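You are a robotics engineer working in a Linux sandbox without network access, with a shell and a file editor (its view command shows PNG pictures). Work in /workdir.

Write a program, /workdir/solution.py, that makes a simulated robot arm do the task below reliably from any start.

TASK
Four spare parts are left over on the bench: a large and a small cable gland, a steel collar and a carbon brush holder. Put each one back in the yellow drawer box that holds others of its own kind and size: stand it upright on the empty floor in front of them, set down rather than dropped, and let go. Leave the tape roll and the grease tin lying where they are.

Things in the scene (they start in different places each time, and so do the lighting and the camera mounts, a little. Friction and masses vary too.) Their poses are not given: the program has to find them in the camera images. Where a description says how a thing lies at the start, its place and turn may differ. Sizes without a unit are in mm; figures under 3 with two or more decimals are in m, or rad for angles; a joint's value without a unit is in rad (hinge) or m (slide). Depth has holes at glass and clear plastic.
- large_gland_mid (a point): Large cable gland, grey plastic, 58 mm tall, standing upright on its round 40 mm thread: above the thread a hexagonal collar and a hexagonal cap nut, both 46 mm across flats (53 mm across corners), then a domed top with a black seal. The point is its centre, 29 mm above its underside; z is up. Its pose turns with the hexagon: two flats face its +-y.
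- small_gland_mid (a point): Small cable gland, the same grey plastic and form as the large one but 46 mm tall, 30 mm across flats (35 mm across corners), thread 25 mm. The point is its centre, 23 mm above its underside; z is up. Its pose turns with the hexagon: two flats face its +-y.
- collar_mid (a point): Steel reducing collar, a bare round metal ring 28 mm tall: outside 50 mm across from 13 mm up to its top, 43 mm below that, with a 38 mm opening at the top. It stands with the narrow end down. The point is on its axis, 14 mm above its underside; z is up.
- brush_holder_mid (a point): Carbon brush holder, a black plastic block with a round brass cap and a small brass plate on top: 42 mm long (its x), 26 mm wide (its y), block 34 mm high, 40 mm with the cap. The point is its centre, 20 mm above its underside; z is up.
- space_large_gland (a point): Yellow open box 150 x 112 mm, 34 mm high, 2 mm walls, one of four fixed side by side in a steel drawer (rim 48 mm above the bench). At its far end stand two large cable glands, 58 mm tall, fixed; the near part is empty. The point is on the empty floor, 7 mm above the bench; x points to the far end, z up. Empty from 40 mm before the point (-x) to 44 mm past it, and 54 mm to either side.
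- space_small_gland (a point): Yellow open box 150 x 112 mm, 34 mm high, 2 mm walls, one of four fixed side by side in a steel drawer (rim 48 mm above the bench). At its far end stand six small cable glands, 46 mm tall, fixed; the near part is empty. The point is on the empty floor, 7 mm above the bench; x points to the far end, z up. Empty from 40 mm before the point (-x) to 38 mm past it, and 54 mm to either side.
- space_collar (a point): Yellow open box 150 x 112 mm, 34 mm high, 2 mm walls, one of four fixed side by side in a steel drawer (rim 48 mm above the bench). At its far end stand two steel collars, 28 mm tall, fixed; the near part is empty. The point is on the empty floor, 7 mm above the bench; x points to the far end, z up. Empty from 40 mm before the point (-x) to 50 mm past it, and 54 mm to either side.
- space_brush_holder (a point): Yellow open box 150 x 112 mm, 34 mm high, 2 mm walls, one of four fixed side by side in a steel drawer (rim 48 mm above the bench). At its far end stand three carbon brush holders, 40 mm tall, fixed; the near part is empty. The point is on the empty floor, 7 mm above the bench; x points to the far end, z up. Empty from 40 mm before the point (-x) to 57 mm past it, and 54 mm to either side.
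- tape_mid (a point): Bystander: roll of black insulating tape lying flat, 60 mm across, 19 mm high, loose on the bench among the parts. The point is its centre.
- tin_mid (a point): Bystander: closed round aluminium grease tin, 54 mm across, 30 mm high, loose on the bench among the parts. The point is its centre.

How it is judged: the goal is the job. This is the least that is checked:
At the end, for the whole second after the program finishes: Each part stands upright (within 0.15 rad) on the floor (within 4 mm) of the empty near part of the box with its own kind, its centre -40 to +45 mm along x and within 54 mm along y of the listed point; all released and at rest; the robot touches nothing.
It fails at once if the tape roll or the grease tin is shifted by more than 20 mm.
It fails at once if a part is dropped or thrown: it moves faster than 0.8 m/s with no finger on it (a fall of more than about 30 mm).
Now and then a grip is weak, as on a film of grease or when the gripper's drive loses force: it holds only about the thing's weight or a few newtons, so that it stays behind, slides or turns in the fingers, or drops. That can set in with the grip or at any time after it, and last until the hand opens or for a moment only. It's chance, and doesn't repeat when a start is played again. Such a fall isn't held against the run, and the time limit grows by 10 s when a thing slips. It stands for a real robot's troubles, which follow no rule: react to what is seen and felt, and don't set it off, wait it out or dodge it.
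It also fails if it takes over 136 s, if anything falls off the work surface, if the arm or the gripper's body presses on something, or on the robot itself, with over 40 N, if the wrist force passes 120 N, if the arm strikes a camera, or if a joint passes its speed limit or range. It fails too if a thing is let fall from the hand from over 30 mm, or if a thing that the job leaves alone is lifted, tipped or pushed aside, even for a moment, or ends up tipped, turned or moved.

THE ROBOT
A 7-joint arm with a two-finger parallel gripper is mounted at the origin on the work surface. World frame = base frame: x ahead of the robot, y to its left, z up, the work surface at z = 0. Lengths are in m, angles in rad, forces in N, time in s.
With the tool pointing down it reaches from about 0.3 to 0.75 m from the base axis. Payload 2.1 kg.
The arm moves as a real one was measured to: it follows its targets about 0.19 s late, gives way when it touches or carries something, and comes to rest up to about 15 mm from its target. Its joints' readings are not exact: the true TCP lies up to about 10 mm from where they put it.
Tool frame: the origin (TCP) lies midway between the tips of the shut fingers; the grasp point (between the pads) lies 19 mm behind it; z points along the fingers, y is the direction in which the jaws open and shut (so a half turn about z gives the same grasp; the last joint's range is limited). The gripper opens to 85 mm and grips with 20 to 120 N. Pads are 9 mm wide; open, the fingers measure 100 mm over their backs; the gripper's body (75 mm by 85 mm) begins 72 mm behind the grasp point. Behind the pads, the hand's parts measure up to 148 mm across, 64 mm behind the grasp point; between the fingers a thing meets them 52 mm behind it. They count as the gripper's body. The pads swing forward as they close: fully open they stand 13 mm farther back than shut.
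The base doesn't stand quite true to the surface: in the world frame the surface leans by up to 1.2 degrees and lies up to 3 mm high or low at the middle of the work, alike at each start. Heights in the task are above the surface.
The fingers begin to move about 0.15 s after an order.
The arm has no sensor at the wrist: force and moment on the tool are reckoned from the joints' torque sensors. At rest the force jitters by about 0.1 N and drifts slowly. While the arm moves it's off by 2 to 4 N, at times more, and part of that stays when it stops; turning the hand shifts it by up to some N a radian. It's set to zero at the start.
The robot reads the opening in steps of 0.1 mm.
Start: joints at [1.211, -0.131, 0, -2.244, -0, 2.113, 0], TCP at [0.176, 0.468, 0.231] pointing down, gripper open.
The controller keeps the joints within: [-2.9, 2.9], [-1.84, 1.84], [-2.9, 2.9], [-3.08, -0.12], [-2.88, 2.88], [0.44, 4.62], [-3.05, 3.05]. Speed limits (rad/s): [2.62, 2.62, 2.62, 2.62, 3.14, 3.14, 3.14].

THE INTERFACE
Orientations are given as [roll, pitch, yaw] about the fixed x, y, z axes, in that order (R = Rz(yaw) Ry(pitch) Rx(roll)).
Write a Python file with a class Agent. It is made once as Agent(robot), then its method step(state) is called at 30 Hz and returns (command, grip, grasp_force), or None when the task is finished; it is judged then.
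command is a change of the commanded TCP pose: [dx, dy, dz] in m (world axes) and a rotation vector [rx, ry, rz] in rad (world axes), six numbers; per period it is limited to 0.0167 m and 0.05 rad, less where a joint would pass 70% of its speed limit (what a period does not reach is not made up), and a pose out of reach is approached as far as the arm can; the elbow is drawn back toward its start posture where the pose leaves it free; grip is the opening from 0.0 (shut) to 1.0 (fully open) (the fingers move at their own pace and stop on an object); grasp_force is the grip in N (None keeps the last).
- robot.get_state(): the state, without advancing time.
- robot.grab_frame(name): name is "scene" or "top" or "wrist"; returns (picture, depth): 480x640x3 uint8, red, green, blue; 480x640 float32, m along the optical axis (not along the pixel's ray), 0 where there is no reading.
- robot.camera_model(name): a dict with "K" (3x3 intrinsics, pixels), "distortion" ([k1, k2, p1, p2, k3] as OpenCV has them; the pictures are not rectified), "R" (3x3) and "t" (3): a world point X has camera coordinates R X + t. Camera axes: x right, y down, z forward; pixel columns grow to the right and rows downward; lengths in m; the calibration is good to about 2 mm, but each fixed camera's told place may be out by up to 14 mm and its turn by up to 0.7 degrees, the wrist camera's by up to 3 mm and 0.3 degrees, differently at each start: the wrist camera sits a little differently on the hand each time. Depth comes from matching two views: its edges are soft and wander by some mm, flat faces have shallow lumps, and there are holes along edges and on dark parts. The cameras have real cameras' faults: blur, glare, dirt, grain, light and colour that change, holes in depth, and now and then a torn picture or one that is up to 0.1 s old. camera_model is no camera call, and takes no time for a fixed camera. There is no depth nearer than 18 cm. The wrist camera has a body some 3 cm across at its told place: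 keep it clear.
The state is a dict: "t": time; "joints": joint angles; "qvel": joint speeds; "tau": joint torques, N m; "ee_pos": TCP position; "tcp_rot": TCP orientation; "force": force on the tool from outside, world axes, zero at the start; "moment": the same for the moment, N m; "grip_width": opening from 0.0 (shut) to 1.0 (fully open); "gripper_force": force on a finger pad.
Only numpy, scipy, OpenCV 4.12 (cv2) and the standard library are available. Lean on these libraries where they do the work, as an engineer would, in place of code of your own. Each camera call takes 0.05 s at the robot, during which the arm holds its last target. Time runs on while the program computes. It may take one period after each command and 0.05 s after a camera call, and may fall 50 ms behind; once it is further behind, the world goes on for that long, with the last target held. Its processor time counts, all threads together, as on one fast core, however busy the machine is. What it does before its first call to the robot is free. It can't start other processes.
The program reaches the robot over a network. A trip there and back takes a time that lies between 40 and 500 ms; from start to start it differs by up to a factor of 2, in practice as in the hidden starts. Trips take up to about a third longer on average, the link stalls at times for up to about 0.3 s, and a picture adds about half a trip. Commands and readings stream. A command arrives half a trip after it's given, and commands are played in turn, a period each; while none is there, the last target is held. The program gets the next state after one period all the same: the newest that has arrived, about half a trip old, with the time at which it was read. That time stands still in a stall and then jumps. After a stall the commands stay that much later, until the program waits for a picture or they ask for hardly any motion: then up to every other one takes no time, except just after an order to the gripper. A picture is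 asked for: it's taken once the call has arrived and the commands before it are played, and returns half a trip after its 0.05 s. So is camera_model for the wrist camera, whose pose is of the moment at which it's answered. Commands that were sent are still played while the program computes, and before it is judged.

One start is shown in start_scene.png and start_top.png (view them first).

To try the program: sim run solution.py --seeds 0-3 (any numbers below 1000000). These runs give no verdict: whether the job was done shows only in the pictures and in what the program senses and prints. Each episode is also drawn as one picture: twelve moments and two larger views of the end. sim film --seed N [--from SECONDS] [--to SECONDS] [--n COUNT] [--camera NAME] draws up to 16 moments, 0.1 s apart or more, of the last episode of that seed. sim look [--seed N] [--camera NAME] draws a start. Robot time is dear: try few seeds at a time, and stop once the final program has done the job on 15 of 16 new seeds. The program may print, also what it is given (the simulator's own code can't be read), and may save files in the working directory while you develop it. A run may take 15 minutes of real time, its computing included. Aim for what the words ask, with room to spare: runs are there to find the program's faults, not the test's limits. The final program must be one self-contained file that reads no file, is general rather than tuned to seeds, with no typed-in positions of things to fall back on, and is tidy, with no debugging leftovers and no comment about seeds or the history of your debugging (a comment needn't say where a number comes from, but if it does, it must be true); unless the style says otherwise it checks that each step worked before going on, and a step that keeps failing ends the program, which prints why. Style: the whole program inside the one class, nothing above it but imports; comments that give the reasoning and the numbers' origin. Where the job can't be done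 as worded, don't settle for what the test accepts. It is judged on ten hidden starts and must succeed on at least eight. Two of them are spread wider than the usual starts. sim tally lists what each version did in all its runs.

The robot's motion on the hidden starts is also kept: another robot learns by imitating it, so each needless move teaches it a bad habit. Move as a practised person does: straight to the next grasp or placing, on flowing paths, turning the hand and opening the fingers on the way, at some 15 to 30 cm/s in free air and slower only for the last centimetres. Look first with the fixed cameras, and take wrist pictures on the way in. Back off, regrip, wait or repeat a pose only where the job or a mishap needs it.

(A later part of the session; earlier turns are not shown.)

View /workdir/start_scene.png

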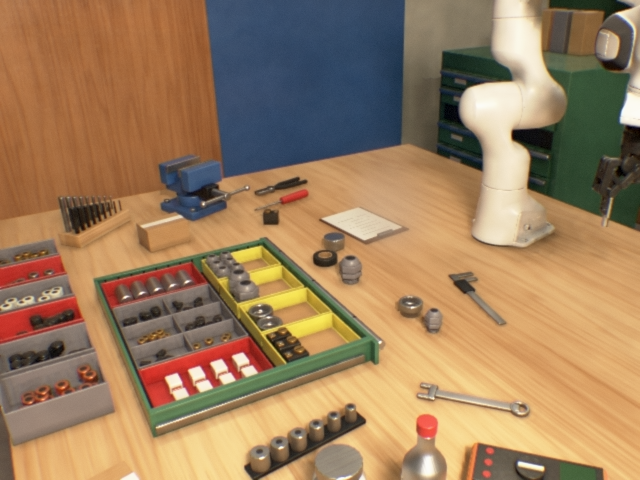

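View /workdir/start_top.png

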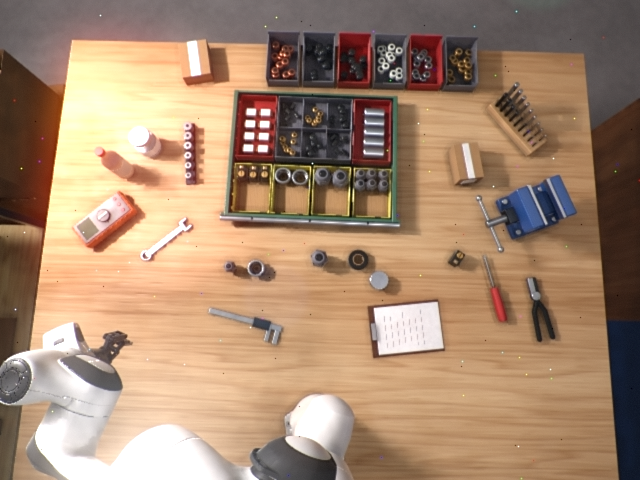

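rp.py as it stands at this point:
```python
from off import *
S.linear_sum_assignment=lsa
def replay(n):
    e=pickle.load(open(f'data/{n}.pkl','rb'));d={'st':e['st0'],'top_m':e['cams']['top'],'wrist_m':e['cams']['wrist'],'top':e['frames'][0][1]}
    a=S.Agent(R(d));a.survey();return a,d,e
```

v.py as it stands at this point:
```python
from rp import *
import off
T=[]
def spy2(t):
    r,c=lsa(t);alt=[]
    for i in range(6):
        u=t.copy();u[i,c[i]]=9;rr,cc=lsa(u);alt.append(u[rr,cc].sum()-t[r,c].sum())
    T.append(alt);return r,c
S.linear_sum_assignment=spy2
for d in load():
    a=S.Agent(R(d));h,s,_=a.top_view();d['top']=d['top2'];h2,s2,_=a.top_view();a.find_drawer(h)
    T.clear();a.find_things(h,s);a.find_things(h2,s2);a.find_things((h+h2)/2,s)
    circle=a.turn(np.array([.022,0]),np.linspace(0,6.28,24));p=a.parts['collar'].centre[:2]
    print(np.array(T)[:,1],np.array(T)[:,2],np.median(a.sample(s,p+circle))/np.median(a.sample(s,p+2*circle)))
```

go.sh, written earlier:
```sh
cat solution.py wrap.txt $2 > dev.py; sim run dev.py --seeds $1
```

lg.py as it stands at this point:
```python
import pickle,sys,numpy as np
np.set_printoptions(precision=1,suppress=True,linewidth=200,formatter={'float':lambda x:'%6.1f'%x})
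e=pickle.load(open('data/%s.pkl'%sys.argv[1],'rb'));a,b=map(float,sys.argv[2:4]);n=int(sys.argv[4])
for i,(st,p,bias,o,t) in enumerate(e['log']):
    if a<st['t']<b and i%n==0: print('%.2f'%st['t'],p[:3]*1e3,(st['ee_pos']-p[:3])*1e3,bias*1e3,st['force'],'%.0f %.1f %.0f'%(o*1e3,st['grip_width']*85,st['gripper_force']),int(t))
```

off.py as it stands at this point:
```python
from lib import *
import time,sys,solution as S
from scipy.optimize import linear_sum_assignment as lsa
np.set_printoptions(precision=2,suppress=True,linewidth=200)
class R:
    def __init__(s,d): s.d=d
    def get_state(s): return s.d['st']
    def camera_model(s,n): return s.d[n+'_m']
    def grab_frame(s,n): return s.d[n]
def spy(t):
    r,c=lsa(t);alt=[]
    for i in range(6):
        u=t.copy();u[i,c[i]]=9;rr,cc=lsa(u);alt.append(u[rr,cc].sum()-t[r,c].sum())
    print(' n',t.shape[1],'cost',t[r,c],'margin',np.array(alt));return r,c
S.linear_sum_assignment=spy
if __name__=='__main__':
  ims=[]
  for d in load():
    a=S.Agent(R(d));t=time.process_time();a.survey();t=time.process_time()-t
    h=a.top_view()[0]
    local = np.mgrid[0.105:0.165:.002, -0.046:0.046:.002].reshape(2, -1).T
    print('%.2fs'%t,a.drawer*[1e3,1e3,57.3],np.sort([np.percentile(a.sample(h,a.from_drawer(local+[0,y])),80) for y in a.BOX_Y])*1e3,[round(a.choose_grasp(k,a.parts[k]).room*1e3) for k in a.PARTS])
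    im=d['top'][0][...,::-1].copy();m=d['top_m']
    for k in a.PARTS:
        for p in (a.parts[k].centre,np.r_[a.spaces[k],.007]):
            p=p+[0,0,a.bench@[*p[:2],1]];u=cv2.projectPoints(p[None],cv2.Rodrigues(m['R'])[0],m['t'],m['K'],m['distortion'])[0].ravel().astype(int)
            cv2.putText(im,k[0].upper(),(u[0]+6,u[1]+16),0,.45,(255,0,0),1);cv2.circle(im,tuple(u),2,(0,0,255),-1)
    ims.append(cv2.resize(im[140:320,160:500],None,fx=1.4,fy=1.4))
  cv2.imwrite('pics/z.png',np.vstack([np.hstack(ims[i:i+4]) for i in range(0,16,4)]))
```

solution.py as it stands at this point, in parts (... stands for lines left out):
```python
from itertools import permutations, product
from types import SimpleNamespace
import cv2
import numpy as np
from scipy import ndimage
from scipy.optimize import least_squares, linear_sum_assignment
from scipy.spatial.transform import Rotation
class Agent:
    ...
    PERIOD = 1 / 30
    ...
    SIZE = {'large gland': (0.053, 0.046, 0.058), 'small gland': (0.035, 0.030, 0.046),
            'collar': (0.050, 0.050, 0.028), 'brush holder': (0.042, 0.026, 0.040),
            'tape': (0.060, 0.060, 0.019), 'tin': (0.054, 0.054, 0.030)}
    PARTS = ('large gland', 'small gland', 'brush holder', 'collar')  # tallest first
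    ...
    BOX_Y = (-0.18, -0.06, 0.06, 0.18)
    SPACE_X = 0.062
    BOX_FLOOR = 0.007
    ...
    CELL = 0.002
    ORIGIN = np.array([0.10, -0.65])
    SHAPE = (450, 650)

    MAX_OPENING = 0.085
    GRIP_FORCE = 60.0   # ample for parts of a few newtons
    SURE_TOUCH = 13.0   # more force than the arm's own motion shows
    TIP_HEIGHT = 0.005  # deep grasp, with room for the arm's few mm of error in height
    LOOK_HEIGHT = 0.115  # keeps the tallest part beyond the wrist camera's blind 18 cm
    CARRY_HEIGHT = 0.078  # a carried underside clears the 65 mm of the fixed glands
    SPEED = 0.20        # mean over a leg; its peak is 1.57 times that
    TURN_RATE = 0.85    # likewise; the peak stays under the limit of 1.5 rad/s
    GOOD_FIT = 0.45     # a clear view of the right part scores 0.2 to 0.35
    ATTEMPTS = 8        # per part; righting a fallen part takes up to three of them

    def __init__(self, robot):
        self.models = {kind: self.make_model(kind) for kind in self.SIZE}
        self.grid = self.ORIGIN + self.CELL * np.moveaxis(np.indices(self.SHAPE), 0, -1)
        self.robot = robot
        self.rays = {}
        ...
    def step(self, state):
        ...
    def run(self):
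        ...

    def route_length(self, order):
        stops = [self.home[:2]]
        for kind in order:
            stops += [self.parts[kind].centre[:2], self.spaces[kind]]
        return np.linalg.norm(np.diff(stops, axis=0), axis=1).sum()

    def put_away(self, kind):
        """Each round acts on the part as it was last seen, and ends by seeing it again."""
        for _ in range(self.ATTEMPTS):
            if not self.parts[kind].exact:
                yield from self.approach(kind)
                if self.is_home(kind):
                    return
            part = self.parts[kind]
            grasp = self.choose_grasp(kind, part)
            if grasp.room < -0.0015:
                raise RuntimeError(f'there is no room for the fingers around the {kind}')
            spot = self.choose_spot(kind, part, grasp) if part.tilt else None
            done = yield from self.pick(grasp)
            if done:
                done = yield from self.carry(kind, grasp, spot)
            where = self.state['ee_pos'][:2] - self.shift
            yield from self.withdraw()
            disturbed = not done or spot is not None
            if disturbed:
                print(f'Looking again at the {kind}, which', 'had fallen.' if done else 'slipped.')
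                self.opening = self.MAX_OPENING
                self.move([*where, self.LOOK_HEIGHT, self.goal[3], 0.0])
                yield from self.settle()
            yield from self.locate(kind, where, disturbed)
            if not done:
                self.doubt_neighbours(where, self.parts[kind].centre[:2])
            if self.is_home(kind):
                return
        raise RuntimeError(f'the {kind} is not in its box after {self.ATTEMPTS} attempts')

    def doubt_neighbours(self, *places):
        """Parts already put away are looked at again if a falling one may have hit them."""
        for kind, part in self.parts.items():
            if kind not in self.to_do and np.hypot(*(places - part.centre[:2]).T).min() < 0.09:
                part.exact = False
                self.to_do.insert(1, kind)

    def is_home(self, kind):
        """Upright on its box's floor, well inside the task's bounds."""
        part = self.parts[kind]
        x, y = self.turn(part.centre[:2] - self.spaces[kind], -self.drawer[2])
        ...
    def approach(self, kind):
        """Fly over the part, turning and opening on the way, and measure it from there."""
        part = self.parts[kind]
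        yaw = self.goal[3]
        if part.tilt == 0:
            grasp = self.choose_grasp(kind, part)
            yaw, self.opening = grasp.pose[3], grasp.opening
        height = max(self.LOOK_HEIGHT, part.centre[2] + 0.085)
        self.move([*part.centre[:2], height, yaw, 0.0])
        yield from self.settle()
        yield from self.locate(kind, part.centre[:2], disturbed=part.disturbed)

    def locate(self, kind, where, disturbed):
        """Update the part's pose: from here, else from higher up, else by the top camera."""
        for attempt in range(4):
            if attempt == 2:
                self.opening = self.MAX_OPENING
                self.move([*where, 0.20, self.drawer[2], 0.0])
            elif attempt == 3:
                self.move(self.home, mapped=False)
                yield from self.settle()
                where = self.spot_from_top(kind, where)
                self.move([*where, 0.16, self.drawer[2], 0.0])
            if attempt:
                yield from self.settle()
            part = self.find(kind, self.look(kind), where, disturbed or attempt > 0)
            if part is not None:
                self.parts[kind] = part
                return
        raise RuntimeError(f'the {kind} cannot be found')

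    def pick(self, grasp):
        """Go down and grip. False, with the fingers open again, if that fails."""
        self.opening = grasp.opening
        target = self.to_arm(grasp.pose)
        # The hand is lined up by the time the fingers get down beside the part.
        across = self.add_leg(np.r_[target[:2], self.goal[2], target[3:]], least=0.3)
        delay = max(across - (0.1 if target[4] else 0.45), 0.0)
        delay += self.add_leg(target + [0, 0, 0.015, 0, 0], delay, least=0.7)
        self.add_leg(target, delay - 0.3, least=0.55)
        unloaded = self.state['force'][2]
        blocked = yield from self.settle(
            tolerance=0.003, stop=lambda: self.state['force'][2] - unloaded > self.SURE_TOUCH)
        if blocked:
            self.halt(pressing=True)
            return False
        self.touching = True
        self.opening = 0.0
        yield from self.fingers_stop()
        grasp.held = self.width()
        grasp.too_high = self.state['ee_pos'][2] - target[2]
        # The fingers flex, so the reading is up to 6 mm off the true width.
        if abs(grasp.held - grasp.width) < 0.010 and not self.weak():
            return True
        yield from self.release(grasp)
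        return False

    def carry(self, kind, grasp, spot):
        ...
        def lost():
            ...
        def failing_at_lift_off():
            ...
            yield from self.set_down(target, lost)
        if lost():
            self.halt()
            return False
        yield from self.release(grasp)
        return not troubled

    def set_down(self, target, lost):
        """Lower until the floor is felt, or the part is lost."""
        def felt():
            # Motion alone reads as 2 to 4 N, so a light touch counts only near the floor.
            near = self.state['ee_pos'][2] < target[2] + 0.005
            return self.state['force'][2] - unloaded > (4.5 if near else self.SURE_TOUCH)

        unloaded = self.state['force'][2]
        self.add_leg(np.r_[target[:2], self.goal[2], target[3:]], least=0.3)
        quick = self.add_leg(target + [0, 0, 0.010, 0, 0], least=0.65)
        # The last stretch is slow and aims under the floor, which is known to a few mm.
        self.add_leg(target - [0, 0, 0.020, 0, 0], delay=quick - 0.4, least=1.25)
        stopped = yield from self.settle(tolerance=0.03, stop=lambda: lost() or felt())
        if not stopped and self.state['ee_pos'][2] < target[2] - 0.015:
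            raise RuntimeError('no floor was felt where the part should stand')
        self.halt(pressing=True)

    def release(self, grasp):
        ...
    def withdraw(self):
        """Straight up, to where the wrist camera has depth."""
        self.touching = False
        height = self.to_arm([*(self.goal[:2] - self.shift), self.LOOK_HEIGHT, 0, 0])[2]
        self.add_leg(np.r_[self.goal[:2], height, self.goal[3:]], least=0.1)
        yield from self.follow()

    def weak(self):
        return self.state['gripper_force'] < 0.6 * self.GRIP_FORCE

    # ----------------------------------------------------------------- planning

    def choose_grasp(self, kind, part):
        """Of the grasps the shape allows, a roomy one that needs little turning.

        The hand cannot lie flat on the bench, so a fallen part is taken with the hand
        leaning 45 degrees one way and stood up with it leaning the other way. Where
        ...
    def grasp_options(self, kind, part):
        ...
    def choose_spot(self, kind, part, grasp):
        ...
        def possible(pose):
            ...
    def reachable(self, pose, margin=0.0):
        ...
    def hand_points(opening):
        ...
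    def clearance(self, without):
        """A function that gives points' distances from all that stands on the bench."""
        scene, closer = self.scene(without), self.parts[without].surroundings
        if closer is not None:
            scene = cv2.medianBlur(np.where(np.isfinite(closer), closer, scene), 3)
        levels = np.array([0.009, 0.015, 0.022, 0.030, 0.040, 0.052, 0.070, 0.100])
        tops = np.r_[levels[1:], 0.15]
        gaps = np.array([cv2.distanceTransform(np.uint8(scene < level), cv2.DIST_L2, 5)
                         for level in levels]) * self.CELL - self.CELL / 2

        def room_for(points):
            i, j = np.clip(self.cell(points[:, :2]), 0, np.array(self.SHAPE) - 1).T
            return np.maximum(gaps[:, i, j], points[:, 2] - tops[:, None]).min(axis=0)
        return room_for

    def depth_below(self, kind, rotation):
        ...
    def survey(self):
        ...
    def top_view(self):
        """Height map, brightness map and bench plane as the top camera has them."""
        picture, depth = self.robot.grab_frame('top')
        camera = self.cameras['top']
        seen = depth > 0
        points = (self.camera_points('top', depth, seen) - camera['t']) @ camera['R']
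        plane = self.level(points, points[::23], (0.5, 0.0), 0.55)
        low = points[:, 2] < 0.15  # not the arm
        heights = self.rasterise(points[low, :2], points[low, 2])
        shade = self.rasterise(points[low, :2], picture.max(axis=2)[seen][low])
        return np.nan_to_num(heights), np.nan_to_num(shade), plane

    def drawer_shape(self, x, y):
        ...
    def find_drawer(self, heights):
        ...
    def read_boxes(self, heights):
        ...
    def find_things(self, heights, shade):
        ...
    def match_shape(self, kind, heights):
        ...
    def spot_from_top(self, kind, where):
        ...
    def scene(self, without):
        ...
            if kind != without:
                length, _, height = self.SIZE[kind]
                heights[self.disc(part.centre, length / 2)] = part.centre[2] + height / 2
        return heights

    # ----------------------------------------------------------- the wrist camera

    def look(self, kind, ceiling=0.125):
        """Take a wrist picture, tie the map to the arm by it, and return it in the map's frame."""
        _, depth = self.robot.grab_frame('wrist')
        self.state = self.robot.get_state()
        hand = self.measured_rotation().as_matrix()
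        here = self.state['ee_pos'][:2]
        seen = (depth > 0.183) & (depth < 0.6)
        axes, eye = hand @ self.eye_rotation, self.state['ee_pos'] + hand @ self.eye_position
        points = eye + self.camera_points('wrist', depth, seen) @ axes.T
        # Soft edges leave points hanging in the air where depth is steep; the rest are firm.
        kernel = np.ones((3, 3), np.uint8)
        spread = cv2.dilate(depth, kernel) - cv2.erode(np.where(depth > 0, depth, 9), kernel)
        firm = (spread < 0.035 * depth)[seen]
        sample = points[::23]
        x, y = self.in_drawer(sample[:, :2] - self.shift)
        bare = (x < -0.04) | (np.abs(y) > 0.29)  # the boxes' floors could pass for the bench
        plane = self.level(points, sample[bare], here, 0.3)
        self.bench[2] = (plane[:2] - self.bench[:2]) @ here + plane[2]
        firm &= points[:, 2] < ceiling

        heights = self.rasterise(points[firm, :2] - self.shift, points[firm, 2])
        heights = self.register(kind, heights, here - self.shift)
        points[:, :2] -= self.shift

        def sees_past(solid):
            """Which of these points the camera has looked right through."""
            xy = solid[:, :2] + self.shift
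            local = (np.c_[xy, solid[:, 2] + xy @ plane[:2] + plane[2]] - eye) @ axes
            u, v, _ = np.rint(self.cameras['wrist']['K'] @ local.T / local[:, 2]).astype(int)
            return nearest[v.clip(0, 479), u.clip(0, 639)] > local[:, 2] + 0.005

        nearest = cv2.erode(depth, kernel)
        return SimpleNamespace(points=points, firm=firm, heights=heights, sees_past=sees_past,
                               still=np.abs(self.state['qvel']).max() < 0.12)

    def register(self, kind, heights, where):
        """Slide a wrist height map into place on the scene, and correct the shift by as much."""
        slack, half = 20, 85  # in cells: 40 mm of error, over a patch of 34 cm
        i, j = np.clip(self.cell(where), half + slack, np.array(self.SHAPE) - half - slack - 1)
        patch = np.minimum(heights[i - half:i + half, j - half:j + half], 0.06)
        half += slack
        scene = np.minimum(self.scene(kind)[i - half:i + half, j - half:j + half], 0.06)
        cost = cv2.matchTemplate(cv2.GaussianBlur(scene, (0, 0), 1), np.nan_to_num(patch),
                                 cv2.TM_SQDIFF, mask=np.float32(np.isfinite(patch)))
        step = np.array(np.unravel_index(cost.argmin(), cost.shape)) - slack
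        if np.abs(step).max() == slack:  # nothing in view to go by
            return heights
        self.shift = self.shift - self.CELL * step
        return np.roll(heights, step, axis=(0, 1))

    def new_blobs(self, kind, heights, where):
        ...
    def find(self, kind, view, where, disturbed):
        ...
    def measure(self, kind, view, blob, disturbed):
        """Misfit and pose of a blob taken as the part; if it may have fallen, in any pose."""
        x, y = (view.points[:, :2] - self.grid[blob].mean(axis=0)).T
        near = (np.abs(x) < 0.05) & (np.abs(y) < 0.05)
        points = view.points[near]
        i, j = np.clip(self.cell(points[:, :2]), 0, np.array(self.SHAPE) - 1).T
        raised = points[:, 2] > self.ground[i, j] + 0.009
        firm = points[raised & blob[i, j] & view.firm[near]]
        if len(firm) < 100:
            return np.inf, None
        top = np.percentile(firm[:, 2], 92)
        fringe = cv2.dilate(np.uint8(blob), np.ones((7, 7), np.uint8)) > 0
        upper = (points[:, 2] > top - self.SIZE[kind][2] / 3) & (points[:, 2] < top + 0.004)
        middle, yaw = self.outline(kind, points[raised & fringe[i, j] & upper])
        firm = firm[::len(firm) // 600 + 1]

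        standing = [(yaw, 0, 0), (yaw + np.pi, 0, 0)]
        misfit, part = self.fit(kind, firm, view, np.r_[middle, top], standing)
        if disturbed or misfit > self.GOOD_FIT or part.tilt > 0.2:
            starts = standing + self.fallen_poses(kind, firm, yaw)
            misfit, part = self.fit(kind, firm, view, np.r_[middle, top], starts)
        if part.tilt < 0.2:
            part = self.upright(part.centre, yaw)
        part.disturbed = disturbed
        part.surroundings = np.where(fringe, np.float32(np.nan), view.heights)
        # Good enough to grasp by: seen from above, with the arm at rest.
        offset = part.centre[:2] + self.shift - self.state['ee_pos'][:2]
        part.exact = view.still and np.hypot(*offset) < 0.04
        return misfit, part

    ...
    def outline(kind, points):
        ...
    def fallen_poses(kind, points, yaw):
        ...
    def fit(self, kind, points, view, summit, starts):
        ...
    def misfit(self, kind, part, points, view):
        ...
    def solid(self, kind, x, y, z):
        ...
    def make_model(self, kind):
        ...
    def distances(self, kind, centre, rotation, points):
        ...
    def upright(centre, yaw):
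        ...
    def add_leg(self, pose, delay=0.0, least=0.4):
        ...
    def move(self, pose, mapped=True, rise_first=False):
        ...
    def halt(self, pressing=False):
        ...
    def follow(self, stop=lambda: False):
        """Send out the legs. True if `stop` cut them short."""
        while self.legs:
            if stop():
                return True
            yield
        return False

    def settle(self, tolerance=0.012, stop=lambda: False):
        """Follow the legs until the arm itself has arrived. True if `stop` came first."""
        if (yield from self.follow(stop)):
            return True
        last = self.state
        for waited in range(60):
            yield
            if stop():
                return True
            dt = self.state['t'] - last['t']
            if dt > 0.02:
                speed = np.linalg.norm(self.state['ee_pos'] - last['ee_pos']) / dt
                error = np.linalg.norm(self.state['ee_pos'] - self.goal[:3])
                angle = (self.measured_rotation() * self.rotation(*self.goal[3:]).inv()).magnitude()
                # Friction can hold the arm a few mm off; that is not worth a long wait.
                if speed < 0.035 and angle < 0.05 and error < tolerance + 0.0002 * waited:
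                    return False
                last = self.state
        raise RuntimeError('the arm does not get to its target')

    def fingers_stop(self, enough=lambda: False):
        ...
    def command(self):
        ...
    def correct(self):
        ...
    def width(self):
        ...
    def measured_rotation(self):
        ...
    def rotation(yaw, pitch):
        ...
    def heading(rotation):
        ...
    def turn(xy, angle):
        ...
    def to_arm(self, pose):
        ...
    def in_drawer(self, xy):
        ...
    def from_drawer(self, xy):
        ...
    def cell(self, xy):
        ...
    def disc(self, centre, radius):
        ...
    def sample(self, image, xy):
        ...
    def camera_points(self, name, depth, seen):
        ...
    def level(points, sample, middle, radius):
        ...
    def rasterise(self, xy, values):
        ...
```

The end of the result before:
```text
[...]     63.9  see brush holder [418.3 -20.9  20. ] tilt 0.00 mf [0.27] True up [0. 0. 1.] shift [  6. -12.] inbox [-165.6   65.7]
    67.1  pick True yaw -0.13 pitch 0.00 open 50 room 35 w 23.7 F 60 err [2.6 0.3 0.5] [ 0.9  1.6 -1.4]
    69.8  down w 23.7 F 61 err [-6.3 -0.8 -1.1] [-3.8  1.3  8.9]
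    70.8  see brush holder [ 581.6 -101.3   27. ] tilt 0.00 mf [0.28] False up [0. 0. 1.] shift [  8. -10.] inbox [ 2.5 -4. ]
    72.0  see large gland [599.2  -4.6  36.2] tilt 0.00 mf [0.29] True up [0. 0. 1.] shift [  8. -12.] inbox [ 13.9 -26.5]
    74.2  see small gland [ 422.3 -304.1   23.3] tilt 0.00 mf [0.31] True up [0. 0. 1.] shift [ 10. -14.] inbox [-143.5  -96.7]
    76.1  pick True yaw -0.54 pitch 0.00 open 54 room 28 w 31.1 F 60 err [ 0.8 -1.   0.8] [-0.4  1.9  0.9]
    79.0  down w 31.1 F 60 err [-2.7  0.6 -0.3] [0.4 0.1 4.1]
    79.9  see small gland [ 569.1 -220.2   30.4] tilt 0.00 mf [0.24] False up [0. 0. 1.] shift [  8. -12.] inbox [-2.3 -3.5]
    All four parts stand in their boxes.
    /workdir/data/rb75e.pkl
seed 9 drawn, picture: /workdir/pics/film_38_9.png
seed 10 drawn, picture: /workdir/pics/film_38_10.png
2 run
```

```bash
cd /workdir; cat > sp.py <<'E'
import pickle,sys,numpy as np,cv2
L=pickle.load(open('data/%s.pkl'%sys.argv[1],'rb'))['log'];t=np.array([l[0]['t'] for l in L]);P=np.array([l[0]['ee_pos'] for l in L]);w=np.array([l[0]['grip_width'] for l in L])
k=np.r_[True,np.diff(t)>.01];t=t[k];P=P[k];w=w[k];v=np.linalg.norm(np.diff(P,axis=0),axis=1)/np.diff(t);tm=(t[1:]+t[:-1])/2
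im=np.full((900,1800,3),255,'u1');sx=1780/t[-1]
for g in range(5): cv2.line(im,(0,440-g*100),(1800,440-g*100),(220,220,220))
for s in range(int(t[-1])+1): cv2.line(im,(int(s*sx),0),(int(s*sx),440),(230,230,230));cv2.putText(im,str(s),(int(s*sx),455),0,.4,0)
pl=lambda x,y,c:cv2.polylines(im,[np.c_[x,y].astype('i4')],0,c,1,16)
pl(tm*sx,440-v*1000,(0,0,0));pl(t*sx,440-P[:,2]*1000,(255,0,0));pl(t*sx,440-w*85,(0,0,255))
pl(600-P[:,1]*1200,880-P[:,2]*1200,(0,0,0));pl(900+P[:,0]*1200,880-P[:,2]*1200,(0,0,0))
cv2.imwrite('pics/z.png',im);print('slow',np.diff(t)[v<.02].sum(),'of',t[-1])
E
python3 sp.py r21c7
```

View /workdir/pics/z.png

```text
slow 10.358299999999996 of 32.7917
```

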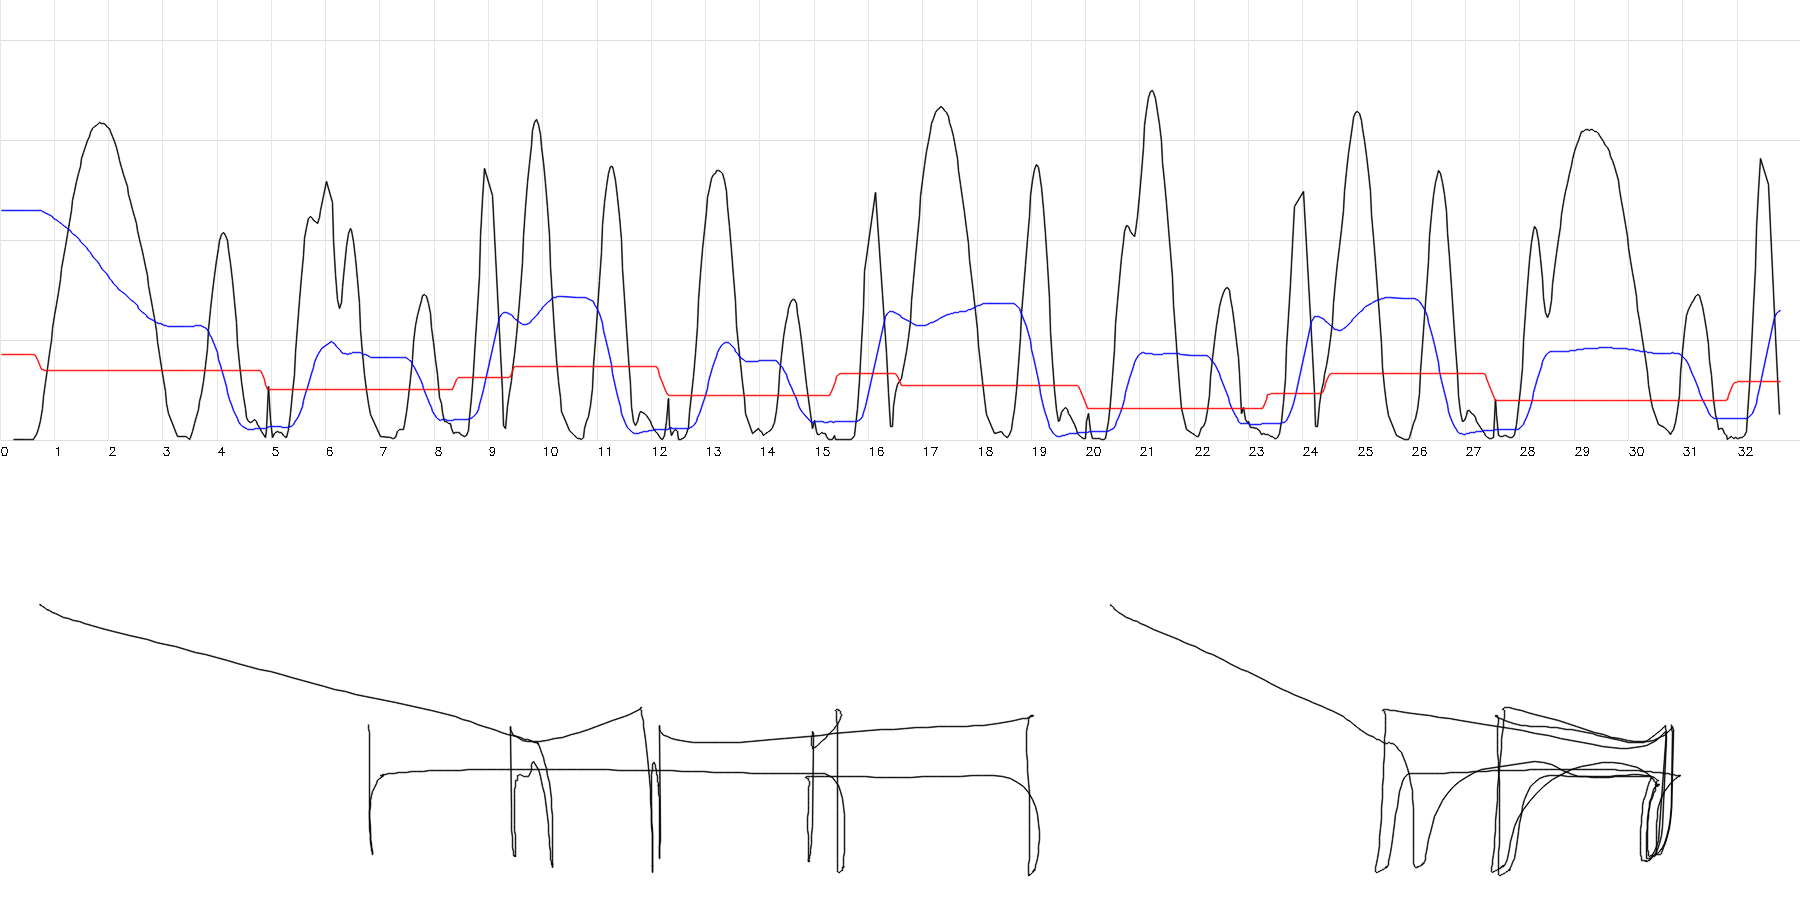

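```bash
cd /workdir; cat > p1.py <<'E'
exec(open('p.py').read())
between("    def put_away","    def doubt_n",'''    def put_away(self, kind):
        """Each round acts on the part as it was last seen, and ends by seeing it again."""
        for _ in range(self.ATTEMPTS):
            if not self.parts[kind].exact:
                yield from self.approach(kind)
            elif not self.is_home(kind):
                yield from self.handle(kind)
            if self.is_home(kind):
                return
        raise RuntimeError(f'the {kind} is not in its box after {self.ATTEMPTS} steps')

    def handle(self, kind):
        """Move a standing part to its box, or get a fallen one a step nearer to standing."""
        part = self.parts[kind]
        grasp = self.choose_grasp(kind, part)
        if grasp.room < -0.0015:  # the map's edges are no sharper than that
            raise RuntimeError(f'there is no room for the fingers around the {kind}')
        spot = self.choose_spot(kind, part, grasp) if part.tilt else None
        done = yield from self.pick(grasp)
        if done:
            done = yield from self.carry(kind, grasp, spot)
        where = self.state['ee_pos'][:2] - self.shift
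        yield from self.withdraw()
        if done and spot is None:
            # All went as planned, so a glance on the way up is check enough.
            yield from self.locate(kind, where, disturbed=False, at_rest=False)
            return
        print(f'The {kind}', 'had fallen and was set down anew.' if done else 'is not in the hand.')
        self.opening = self.MAX_OPENING
        self.move([*where, self.LOOK_HEIGHT, self.goal[3], 0.0])
        yield from self.settle()
        yield from self.locate(kind, where, disturbed=True)
        if not done:
            self.doubt_neighbours(where, self.parts[kind].centre[:2])

''')
rep("ATTEMPTS = 8        # per part; righting a fallen part takes up to three of them","ATTEMPTS = 14       # looks and grasps per part; one that fell on its head needs eight")
rep('"""Each round acts on the part as it was last seen, and ends by seeing it again."""','"""Each step acts on the part as it was last seen, and ends by seeing it again."""')
rep("yield from self.locate(kind, part.centre[:2], disturbed=part.disturbed)","yield from self.locate(kind, part.centre[:2], part.disturbed)")
between("    def locate","    def pick(",'''    def locate(self, kind, where, disturbed, at_rest=True):
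        """Update the part's pose: from here, else from higher up, else by the top camera."""
        in_place = at_rest and not disturbed
        for attempt in range(4):
            if attempt == 2:
                self.opening = self.MAX_OPENING
                self.move([*where, 0.20, self.drawer[2], 0.0])
            elif attempt == 3:
                self.move(self.home, mapped=False)
                yield from self.settle()
                where = self.spot_from_top(kind, where)
                self.move([*where, 0.16, self.drawer[2], 0.0])
            if attempt:
                yield from self.settle()
                disturbed = at_rest = True
            view = self.look(self.scene(without=None if in_place else kind), at_rest)
            part = self.find(kind, view, where, disturbed)
            if part is not None:
                # Exact enough to grasp by only if seen from above, with the arm at rest.
                offset = part.centre[:2] + self.shift - self.state['ee_pos'][:2]
                part.exact = at_rest and np.hypot(*offset) < 0.05
                self.parts[kind] = part
                return
        raise RuntimeError(f'the {kind} cannot be found')

''')
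between("        # Good enough to grasp by","        return misfit, part","")
between("        delay += self.add_leg(target + [0, 0, 0.015","    def set_down",'''        delay += self.add_leg(target + [0, 0, 0.02, 0, 0], delay, least=0.7)
        self.add_leg(target, delay - 0.35, least=0.6)
        # The last mm are covered while the order to close is on its way.
        if (yield from self.settle(tolerance=0.004, slow=0.07, stop=self.bump_sensor())):
            self.halt(pressing=True)
            return False
        if not (yield from self.grip(grasp)):
            return False
        grasp.too_high = self.state['ee_pos'][2] - target[2]
        return True

    def grip(self, grasp):
        """Close the jaws. False, with them open again, unless width and force are right."""
        self.touching = True
        self.opening = 0.0
        yield from self.fingers_stop()
        grasp.held = self.width()
        # The fingers flex, so the reading is up to 6 mm off the true width.
        if abs(grasp.held - grasp.width) < 0.011:
            return True
        yield from self.release(grasp)
        return False

    def carry(self, kind, grasp, spot):
        """Take the part to its box, or to a spot on the bench, and set it down.

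        False if it did not get there.
        """
        def lost():
            # The jaws close on nothing; a hexagon that turns onto its flats gives only 7 mm.
            return self.width() < grasp.held - 0.012

        def failing_at_lift_off():
            weak = self.state['gripper_force'] < 0.6 * self.GRIP_FORCE
            return weak and np.hypot(*(self.reference - start)[:2]) < 0.008

        pose = spot
        if spot is None:
            pose = np.r_[self.spaces[kind], self.BOX_FLOOR + grasp.above, self.drawer[2], 0.0]
        start, scene = self.goal.copy(), self.scene(without=kind)
        tallest = self.sample(cv2.dilate(scene, np.ones((35, 35), np.uint8)),
                              np.linspace(grasp.pose[:2], pose[:2], 40)).max()
        underside = max(self.CARRY_HEIGHT, tallest + 0.012, grasp.pose[2] - grasp.above + 0.05)
        over = np.r_[pose[:2], underside + max(grasp.above, pose[2] - self.BOX_FLOOR), pose[3:]]

        for regrips_left in (2, 1, 0):
            self.touching = False
            self.move(over, rise_first=True)
            troubled = yield from self.settle(
                stop=lambda: lost() or (regrips_left and failing_at_lift_off()))
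            if not troubled:
                break
            self.halt()
            if not lost():
                # A grip that gives way so early would drop the part: back down, grip anew.
                print(f'The grip on the {kind} is weak; gripping again.')
                bumped = self.bump_sensor()
                self.add_leg(start, least=0.5)
                if (yield from self.settle(stop=lambda: lost() or bumped())):
                    self.halt(pressing=True)
            if lost():
                return False
            yield from self.release(grasp)
            if not (yield from self.grip(grasp)):
                return False

        if spot is None:
            self.look(scene, ceiling=underside - 0.015)
        yield from self.set_down(self.to_arm(pose) + [0, 0, grasp.too_high, 0, 0], lost)
        if lost():
            return False
        yield from self.release(grasp)
        return True

''')
rep("unless width and force are right","unless the width is right")
between("    def weak(self)","    # ----------------------------------------------------------------- planning",'''    def bump_sensor(self):
        """A function that tells whether the hand has since come down on something."""
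        unloaded = self.state['force'][2]
        return lambda: self.state['force'][2] - unloaded > self.SURE_TOUCH

''')
rep("def settle(self, tolerance=0.012, stop=lambda: False):","def settle(self, tolerance=0.012, slow=0.04, stop=lambda: False):")
rep("if speed < 0.035 and","if speed < slow and")
rep("SPEED = 0.20  ","SPEED = 0.19  ")
rep("    def look(self, kind, ceiling=0.125):\n        \"\"\"Take a wrist picture, tie the map to the arm by it, and return it in the map's frame.\"\"\"",
"    def look(self, scene, at_rest=True, ceiling=0.125):\n        \"\"\"Take a wrist picture, tie the map to the arm by it, and return it in the map's frame.\"\"\"")
rep("        self.bench[2] = (plane","        if at_rest:  # a picture's age is unsure, and with it a rising camera's height\n            self.bench[2] = (plane")
rep("self.register(kind, heights","self.register(scene, heights")
rep(""", sees_past=sees_past,
                               still=np.abs(self.state['qvel']).max() < 0.12)""",", sees_past=sees_past)")
between("    def register","        step = np.array",'''    def register(self, scene, heights, where):
        """Slide a wrist height map into place on the scene, and correct the shift by as much."""
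        slack, half = 20, 90  # in cells: 40 mm of error, over a patch of 36 cm
        i, j = np.clip(self.cell(where), half + slack, np.array(self.SHAPE) - half - slack - 1)
        # Heights under 7 mm are lost in the top camera's noise.
        patch = heights[i - half:i + half, j - half:j + half].clip(0.007, 0.06)
        half += slack
        scene = scene[i - half:i + half, j - half:j + half].clip(0.007, 0.06)
        cost = cv2.matchTemplate(cv2.GaussianBlur(scene, (0, 0), 1), np.nan_to_num(patch),
                                 cv2.TM_SQDIFF, mask=np.float32(np.isfinite(patch)))
        # A small price per cell keeps the shift as it is when there is little in view.
        cost += 0.004 * np.hypot(*(np.indices(cost.shape) - slack))
''')
rep("  # nothing in view to go by","  # no match within the slack")
rep("low = points[:, 2] < 0.15  # not the arm","low = points[:, 2] < 0.2  # not the hand, which starts at 0.23 m")
rep("0.052, 0.070, 0.100])\n        tops = np.r_[levels[1:], 0.15]","0.05, 0.06, 0.07, 0.085, 0.1, 0.13])\n        tops = np.r_[levels[1:], 0.2]")
rep("0.030, 0.040, 0.05","0.03, 0.04, 0.05")
open('solution.py','w').write(s)
s=open('drop.txt').read()
rep("    def weak(s): return super().weak() and not (s.when and s.state['t']>s.when)\n","");rep("uniform(.5,1.6)","uniform(.6,1.6)")
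open('drop.txt','w').write(s)
s=open('wrap.txt').read();rep("p.exact,","");open('wrap.txt','w').write(s)
E
python3 p1.py; cat > v.py <<'E'
from rp import *
for n in ('r21c7','rfdcf','r96b5','r2d67'):
    a,d,e=replay(n);out=[]
    for i,(nm,f,st) in enumerate(e['frames'][1:13]):
        d['wrist']=f;d['st']=st;here=st['ee_pos'][:2]-a.shift
        if i%3==0: k=min(a.PARTS,key=lambda k:np.hypot(*(a.parts[k].centre[:2]-here)))
        v=a.look(a.scene(None if i%3==0 else k),True,.063 if i%3==1 else .125);out.append(tuple(np.rint(a.shift*1e3).astype(int).tolist()))
        if i%3!=1: a.parts[k]=a.find(k,v,here,False) or a.parts[k]
    print(n,out)
E
python3 v.py; sh go.sh 22-25 | cut -c1-150
```

```text
r21c7 [(20, -14), (20, -14), (20, -14), (20, -16), (20, -16), (20, -16), (16, -22), (18, -22), (18, -20), (28, -20), (20, -14), (20, -12)]
rfdcf [(-2, -10), (-6, -16), (-6, -16), (-4, -18), (-6, -16), (-6, -14), (10, -12), (-6, -12), (-6, -12), (-2, -14), (-6, -14), (-6, -14)]
r96b5 [(12, 10), (10, 8), (10, 6), (12, 10), (10, 8), (8, 6), (24, 6), (10, 8), (10, 10), (12, 14), (12, 14), (12, 14)]
r2d67 [(-2, -14), (-4, -16), (-2, -18), (-2, -20), (-8, -22), (-8, -24), (-10, -24), (-4, -22), (-4, -22), (-2, -20), (-6, -22), (-6, -22)]
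seed 22: ran (35.87 s, 0.83 s of it while the program computed)
  peaks (forces smoothed over 0.04 s; joint_speed as a share of its limit): {'wrist_N': 12.18, 'joint_speed': 0.42}
  printed:
    2.9  see collar [539.2 436.   13.6] tilt 0.00 mf [0.28] up [0. 0. 1.] shift [12.  8.] inbox [-68.7 316.6]
    4.7  pick True yaw 0.18 pitch 0.00 open 74 room 38 w 46.2 F 62 err [0.6 2.7 2.7] [-1.1  1.4 -0.2]
    8.7  down w 46.2 F 62 err [-6.5  0.3 -0.4] [-3.5  0.2  8.7]
    9.7  see collar [605.9 121.2  20.7] tilt 0.00 mf [0.28] up [0. 0. 1.] shift [12.  2.] inbox [-7.2  0.8]
    11.1  see brush holder [479.3 106.2  20.1] tilt 0.00 mf [0.27] up [0. 0. 1.] shift [12.  4.] inbox [-134.   107.9]
    14.1  pick True yaw 1.66 pitch 0.00 open 66 room 10 w 39.2 F 63 err [ 1.4 -0.6  6.6] [-0.8 -1.1 -0.6]
    17.9  down w 39.2 F 65 err [-2.7 -0.2 -1. ] [-4.8  1.2  9.6]
    19.0  see brush holder [618.7   1.   27. ] tilt 0.00 mf [0.26] up [0. 0. 1.] shift [12.  2.] inbox [3.7 0.4]
    20.2  see small gland [491.9 -26.7  23.2] tilt 0.00 mf [0.33] up [0. 0. 1.] shift [12.  0.] inbox [-123.6 -265.2]
    22.1  pick True yaw 0.33 pitch 0.00 open 54 room 21 w 31.1 F 60 err [ 1.  -1.3  3.4] [-0.7  0.1  0.4]
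    25.3  down w 31.1 F 63 err [-6.  -2.4 -0.6] [-9.4 -1.7 18.9]
    26.3  see small gland [611.4 237.2  30.3] tilt 0.00 mf [0.26] up [0. 0. 1.] shift [12.  4.] inbox [ 0.2 -3.2]
    27.9  see large gland [418.3 185.4  29.3] tilt 0.00 mf [0.27] up [0. 0. 1.] shift [26.  6.] inbox [-193.7  308.1]
    29.7  pick True yaw 0.31 pitch 0.00 open 70 room 57 w 50.5 F 63 err [1.4 0.8 3.9] [-1.4 -0.3 -1.5]
    33.3  down w 50.5 F 63 err [-2.7  2.1 -0.2] [-3.5  1.2  4.7]
    34.3  see large gland [ 617.7 -115.5   36.3] tilt 0.00 mf [0.25] up [0. 0. 1.] shift [12. -2.] inbox [0.8 4. ]
    All four parts stand in their boxes.
    /workdir/data/r165f.pkl
seed 23: ran (35.63 s, 0.89 s of it while the program computed)
  peaks (forces smoothed over 0.04 s; joint_speed as a share of its limit): {'wrist_N': 10.71, 'joint_speed': 0.4}
  printed:
    3.4  see large gland [511.7 141.9  29.3] tilt 0.00 mf [0.25] up [0. 0. 1.] shift [ 6. 10.] inbox [-137.5  -18.6]
    5.0  pick True yaw 0.24 pitch 0.00 open 70 room 29 w 50.5 F 63 err [2.9 0.8 2.1] [-1.2 -1.5 -0. ]
    7.9  down w 50.5 F 63 err [-4.   0.3 -1.6] [-3.1 -3.1  3.8]
    9.3  see large gland [652.1 152.9  36.1] tilt 0.00 mf [0.28] up [0. 0. 1.] shift [ 4. 10.] inbox [1.8 1.8]
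    11.7  see brush holder [ 471.9 -171.8   20. ] tilt 0.00 mf [0.29] up [0. 0. 1.] shift [6. 6.] inbox [-156.2  -94.2]
    13.6  pick True yaw -0.16 pitch 0.00 open 50 room 41 w 23.0 F 62 err [ 0.6 -0.9  4.6] [-2.7 -3.2 -2. ]
    16.3  down w 23.0 F 65 err [-6.5  1.2 -0.2] [-7.4 -3.3 15.1]
    17.4  see brush holder [631.6 -88.2  27. ] tilt 0.00 mf [0.28] up [0. 0. 1.] shift [6. 6.] inbox [-2.4 -0.1]
    19.1  see small gland [ 501.8 -302.1   23.2] tilt 0.00 mf [0.31] up [0. 0. 1.] shift [6. 6.] inbox [-117.6 -342.2]
    21.0  pick True yaw -0.22 pitch 0.00 open 54 room 65 w 30.7 F 62 err [ 0.4 -0.   5.4] [-1.5 -2.4  0.1]
    24.7  down w 30.7 F 63 err [-3.2 -0.5  0.2] [-5.2 -3.4  9.7]
    25.7  see small gland [644.5  30.4  30.2] tilt 0.00 mf [0.25] up [0. 0. 1.] shift [4. 8.] inbox [ 2.5 -0.9]
    27.4  see collar [421.  -29.6  13.6] tilt 0.00 mf [0.31] up [0. 0. 1.] shift [22.  4.] inbox [-216.4 -315.8]
    29.3  pick True yaw -0.04 pitch 0.00 open 74 room 102 w 44.6 F 62 err [ 1.6 -0.   3.6] [-1.8 -2.4  0.1]
    33.0  down w 44.6 F 62 err [-1.6 -2.  -0.6] [-3.2 -3.9  4.7]
    34.0  see collar [659.3 268.8  20.8] tilt 0.00 mf [0.29] up [0. 0. 1.] shift [ 4. 10.] inbox [ 1.3 -2.1]
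    All four parts stand in their boxes.
    /workdir/data/rd7bc.pkl
seed 24: ran (39.37 s, 0.97 s of it while the program computed)
  peaks (forces smoothed over 0.04 s; joint_speed as a share of its limit): {'wrist_N': 12.12, 'joint_speed': 0.4}
  printed:
    2.5  see brush holder [317.1 408.1  20.1] tilt 0.00 mf [0.29] up [0. 0. 1.] shift [ 16. -14.] inbox [-305.3  291.8]
    4.2  pick True yaw -0.23 pitch 0.00 open 50 room 67 w 23.7 F 61 err [ 0.9 -0.8  0.3] [-1.4 -1.1 -1.5]
    8.1  down w 23.7 F 65 err [-7.6  0.9  0.3] [-11.4  -0.2  30.4]
    9.1  see brush holder [618.6 118.1  27.1] tilt 0.00 mf [0.27] up [0. 0. 1.] shift [ 16. -24.] inbox [-4.3  1.4]
    11.1  see collar [420.  318.5  13.8] tilt 0.00 mf [0.27] up [0. 0. 1.] shift [ 18. -22.] inbox [-202.6   82. ]
    13.0  pick True yaw 0.01 pitch 0.00 open 74 room 66 w 44.7 F 62 err [1.2 0.2 5.2] [-0.2  1.2 -1.1]
    15.9  down w 44.7 F 64 err [-6.3 -2.1 -0.9] [-6.4 -0.8 19.8]
    16.9  see collar [622.7 233.3  20.9] tilt 0.00 mf [0.29] up [0. 0. 1.] shift [ 16. -22.] inbox [-0.  -3.5]
    19.6  see small gland [ 394.2 -113.4   23.3] tilt 0.00 mf [0.28] up [0. 0. 1.] shift [ 16. -24.] inbox [-229.    10.2]
    21.4  pick True yaw -0.40 pitch 0.00 open 54 room 36 w 31.0 F 61 err [ 0.4 -1.3  4.9] [-1.2  1.1 -1.4]
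    The grip on the small gland is weak; gripping again.
    The small gland is not in the hand.
    24.8  see small gland [ 389.5 -116.3   23.4] tilt 0.00 mf [0.27] up [0. 0. 1.] shift [ 18. -24.] inbox [-233.7    7.3]
    26.8  pick True yaw -0.51 pitch 0.00 open 54 room 36 w 30.9 F 60 err [-0.6 -1.1  4.3] [ 0.1  0.5 -0.8]
    29.8  down w 30.9 F 64 err [-4.2  2.3 -0.3] [-9.3  4.8 31.9]
    30.8  see small gland [ 625.4 -123.6   30.3] tilt 0.00 mf [0.29] up [0. 0. 1.] shift [ 12. -28.] inbox [ 2.1 -0.4]
    32.1  see large gland [ 491.9 -104.9   29.3] tilt 0.00 mf [0.29] up [0. 0. 1.] shift [ 14. -26.] inbox [-131.3 -101.4]
    33.9  pick True yaw -0.10 pitch 0.00 open 70 room 34 w 50.9 F 63 err [ 1.3 -0.9  4.1] [ 0.7  2.6 -2.7]
    36.7  down w 50.9 F 64 err [-3.8 -0.1 -1. ] [-4.4  1.9  9.2]
    37.7  see large gland [621.8  -7.1  36.3] tilt 0.00 mf [0.27] up [0. 0. 1.] shift [ 14. -26.] inbox [-1.3 -3.9]
    All four parts stand in their boxes.
    /workdir/data/r3e50.pkl
seed 25: ran (35.93 s, 0.88 s of it while the program computed)
  peaks (forces smoothed over 0.04 s; joint_speed as a share of its limit): {'wrist_N': 12.11, 'joint_speed': 0.38}
  printed:
    2.4  see large gland [361.8 270.   29.2] tilt 0.00 mf [0.27] up [0. 0. 1.] shift [22.  6.] inbox [-189.9  413.2]
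    4.5  pick True yaw 0.26 pitch 0.00 open 70 room 13 w 50.1 F 62 err [2.9 0.9 1.1] [-2.3  0.7  1.4]
    8.5  down w 50.1 F 67 err [-7.3  4.5 -0.4] [-16.7   5.3  48.4]
    9.5  see large gland [ 539.9 -143.9   36.2] tilt 0.00 mf [0.28] up [0. 0. 1.] shift [ 18. -10.] inbox [-2.6  3.3]
    10.8  see small gland [ 529.  -303.    23.1] tilt 0.00 mf [0.25] up [0. 0. 1.] shift [16. -8.] inbox [ -10. -396.]
    12.5  pick True yaw -0.45 pitch 0.00 open 54 room 25 w 31.1 F 60 err [ 0.4 -0.2 -0.4] [-1.4  0.9  1.5]
    16.3  down w 31.1 F 64 err [-4.4 -0.9 -0.3] [-11.7  -0.4  30.2]
    17.3  see small gland [549.3  88.2  30.3] tilt 0.00 mf [0.3] up [0. 0. 1.] shift [20. -4.] inbox [ 1.7 -4.4]
    18.8  see brush holder [413.3 -33.9  19.9] tilt 0.00 mf [0.28] up [0. 0. 1.] shift [20. -6.] inbox [-131.6   -9.5]
    20.6  pick True yaw -0.34 pitch 0.00 open 50 room 27 w 23.4 F 60 err [ 0.8 -0.2  3.4] [-0.3  1.6 -0.2]
    23.1  down w 23.4 F 61 err [-5.6  1.4 -0.3] [-2.7  0.6  5.1]
    24.1  see brush holder [543.  -29.5  27. ] tilt 0.00 mf [0.27] up [0. 0. 1.] shift [20. -6.] inbox [-2.1 -2.2]
    26.6  see collar [ 456.2 -392.1   13.8] tilt 0.00 mf [0.31] up [0. 0. 1.] shift [ 20. -12.] inbox [ -80.8 -606.7]
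    28.4  pick True yaw -0.03 pitch 0.00 open 74 room 31 w 45.3 F 61 err [ 0.4 -0.7  1. ] [-1.8  0.5  0.5]
    33.3  down w 45.3 F 62 err [-6.8 -3.3  0.2] [-4.3 -0.4 11.5]
    34.3  see collar [551.5 207.4  20.6] tilt 0.00 mf [0.29] up [0. 0. 1.] shift [20. -2.] inbox [ 1.2 -5.2]
    All four parts stand in their boxes.
    /workdir/data/r2b2b.pkl
seed 22 drawn, picture: /workdir/pics/film_42_22.png
seed 23 drawn, picture: /workdir/pics/film_42_23.png
seed 24 drawn, picture: /workdir/pics/film_42_24.png
seed 25 drawn, picture: /workdir/pics/film_42_25.png
4 run
```

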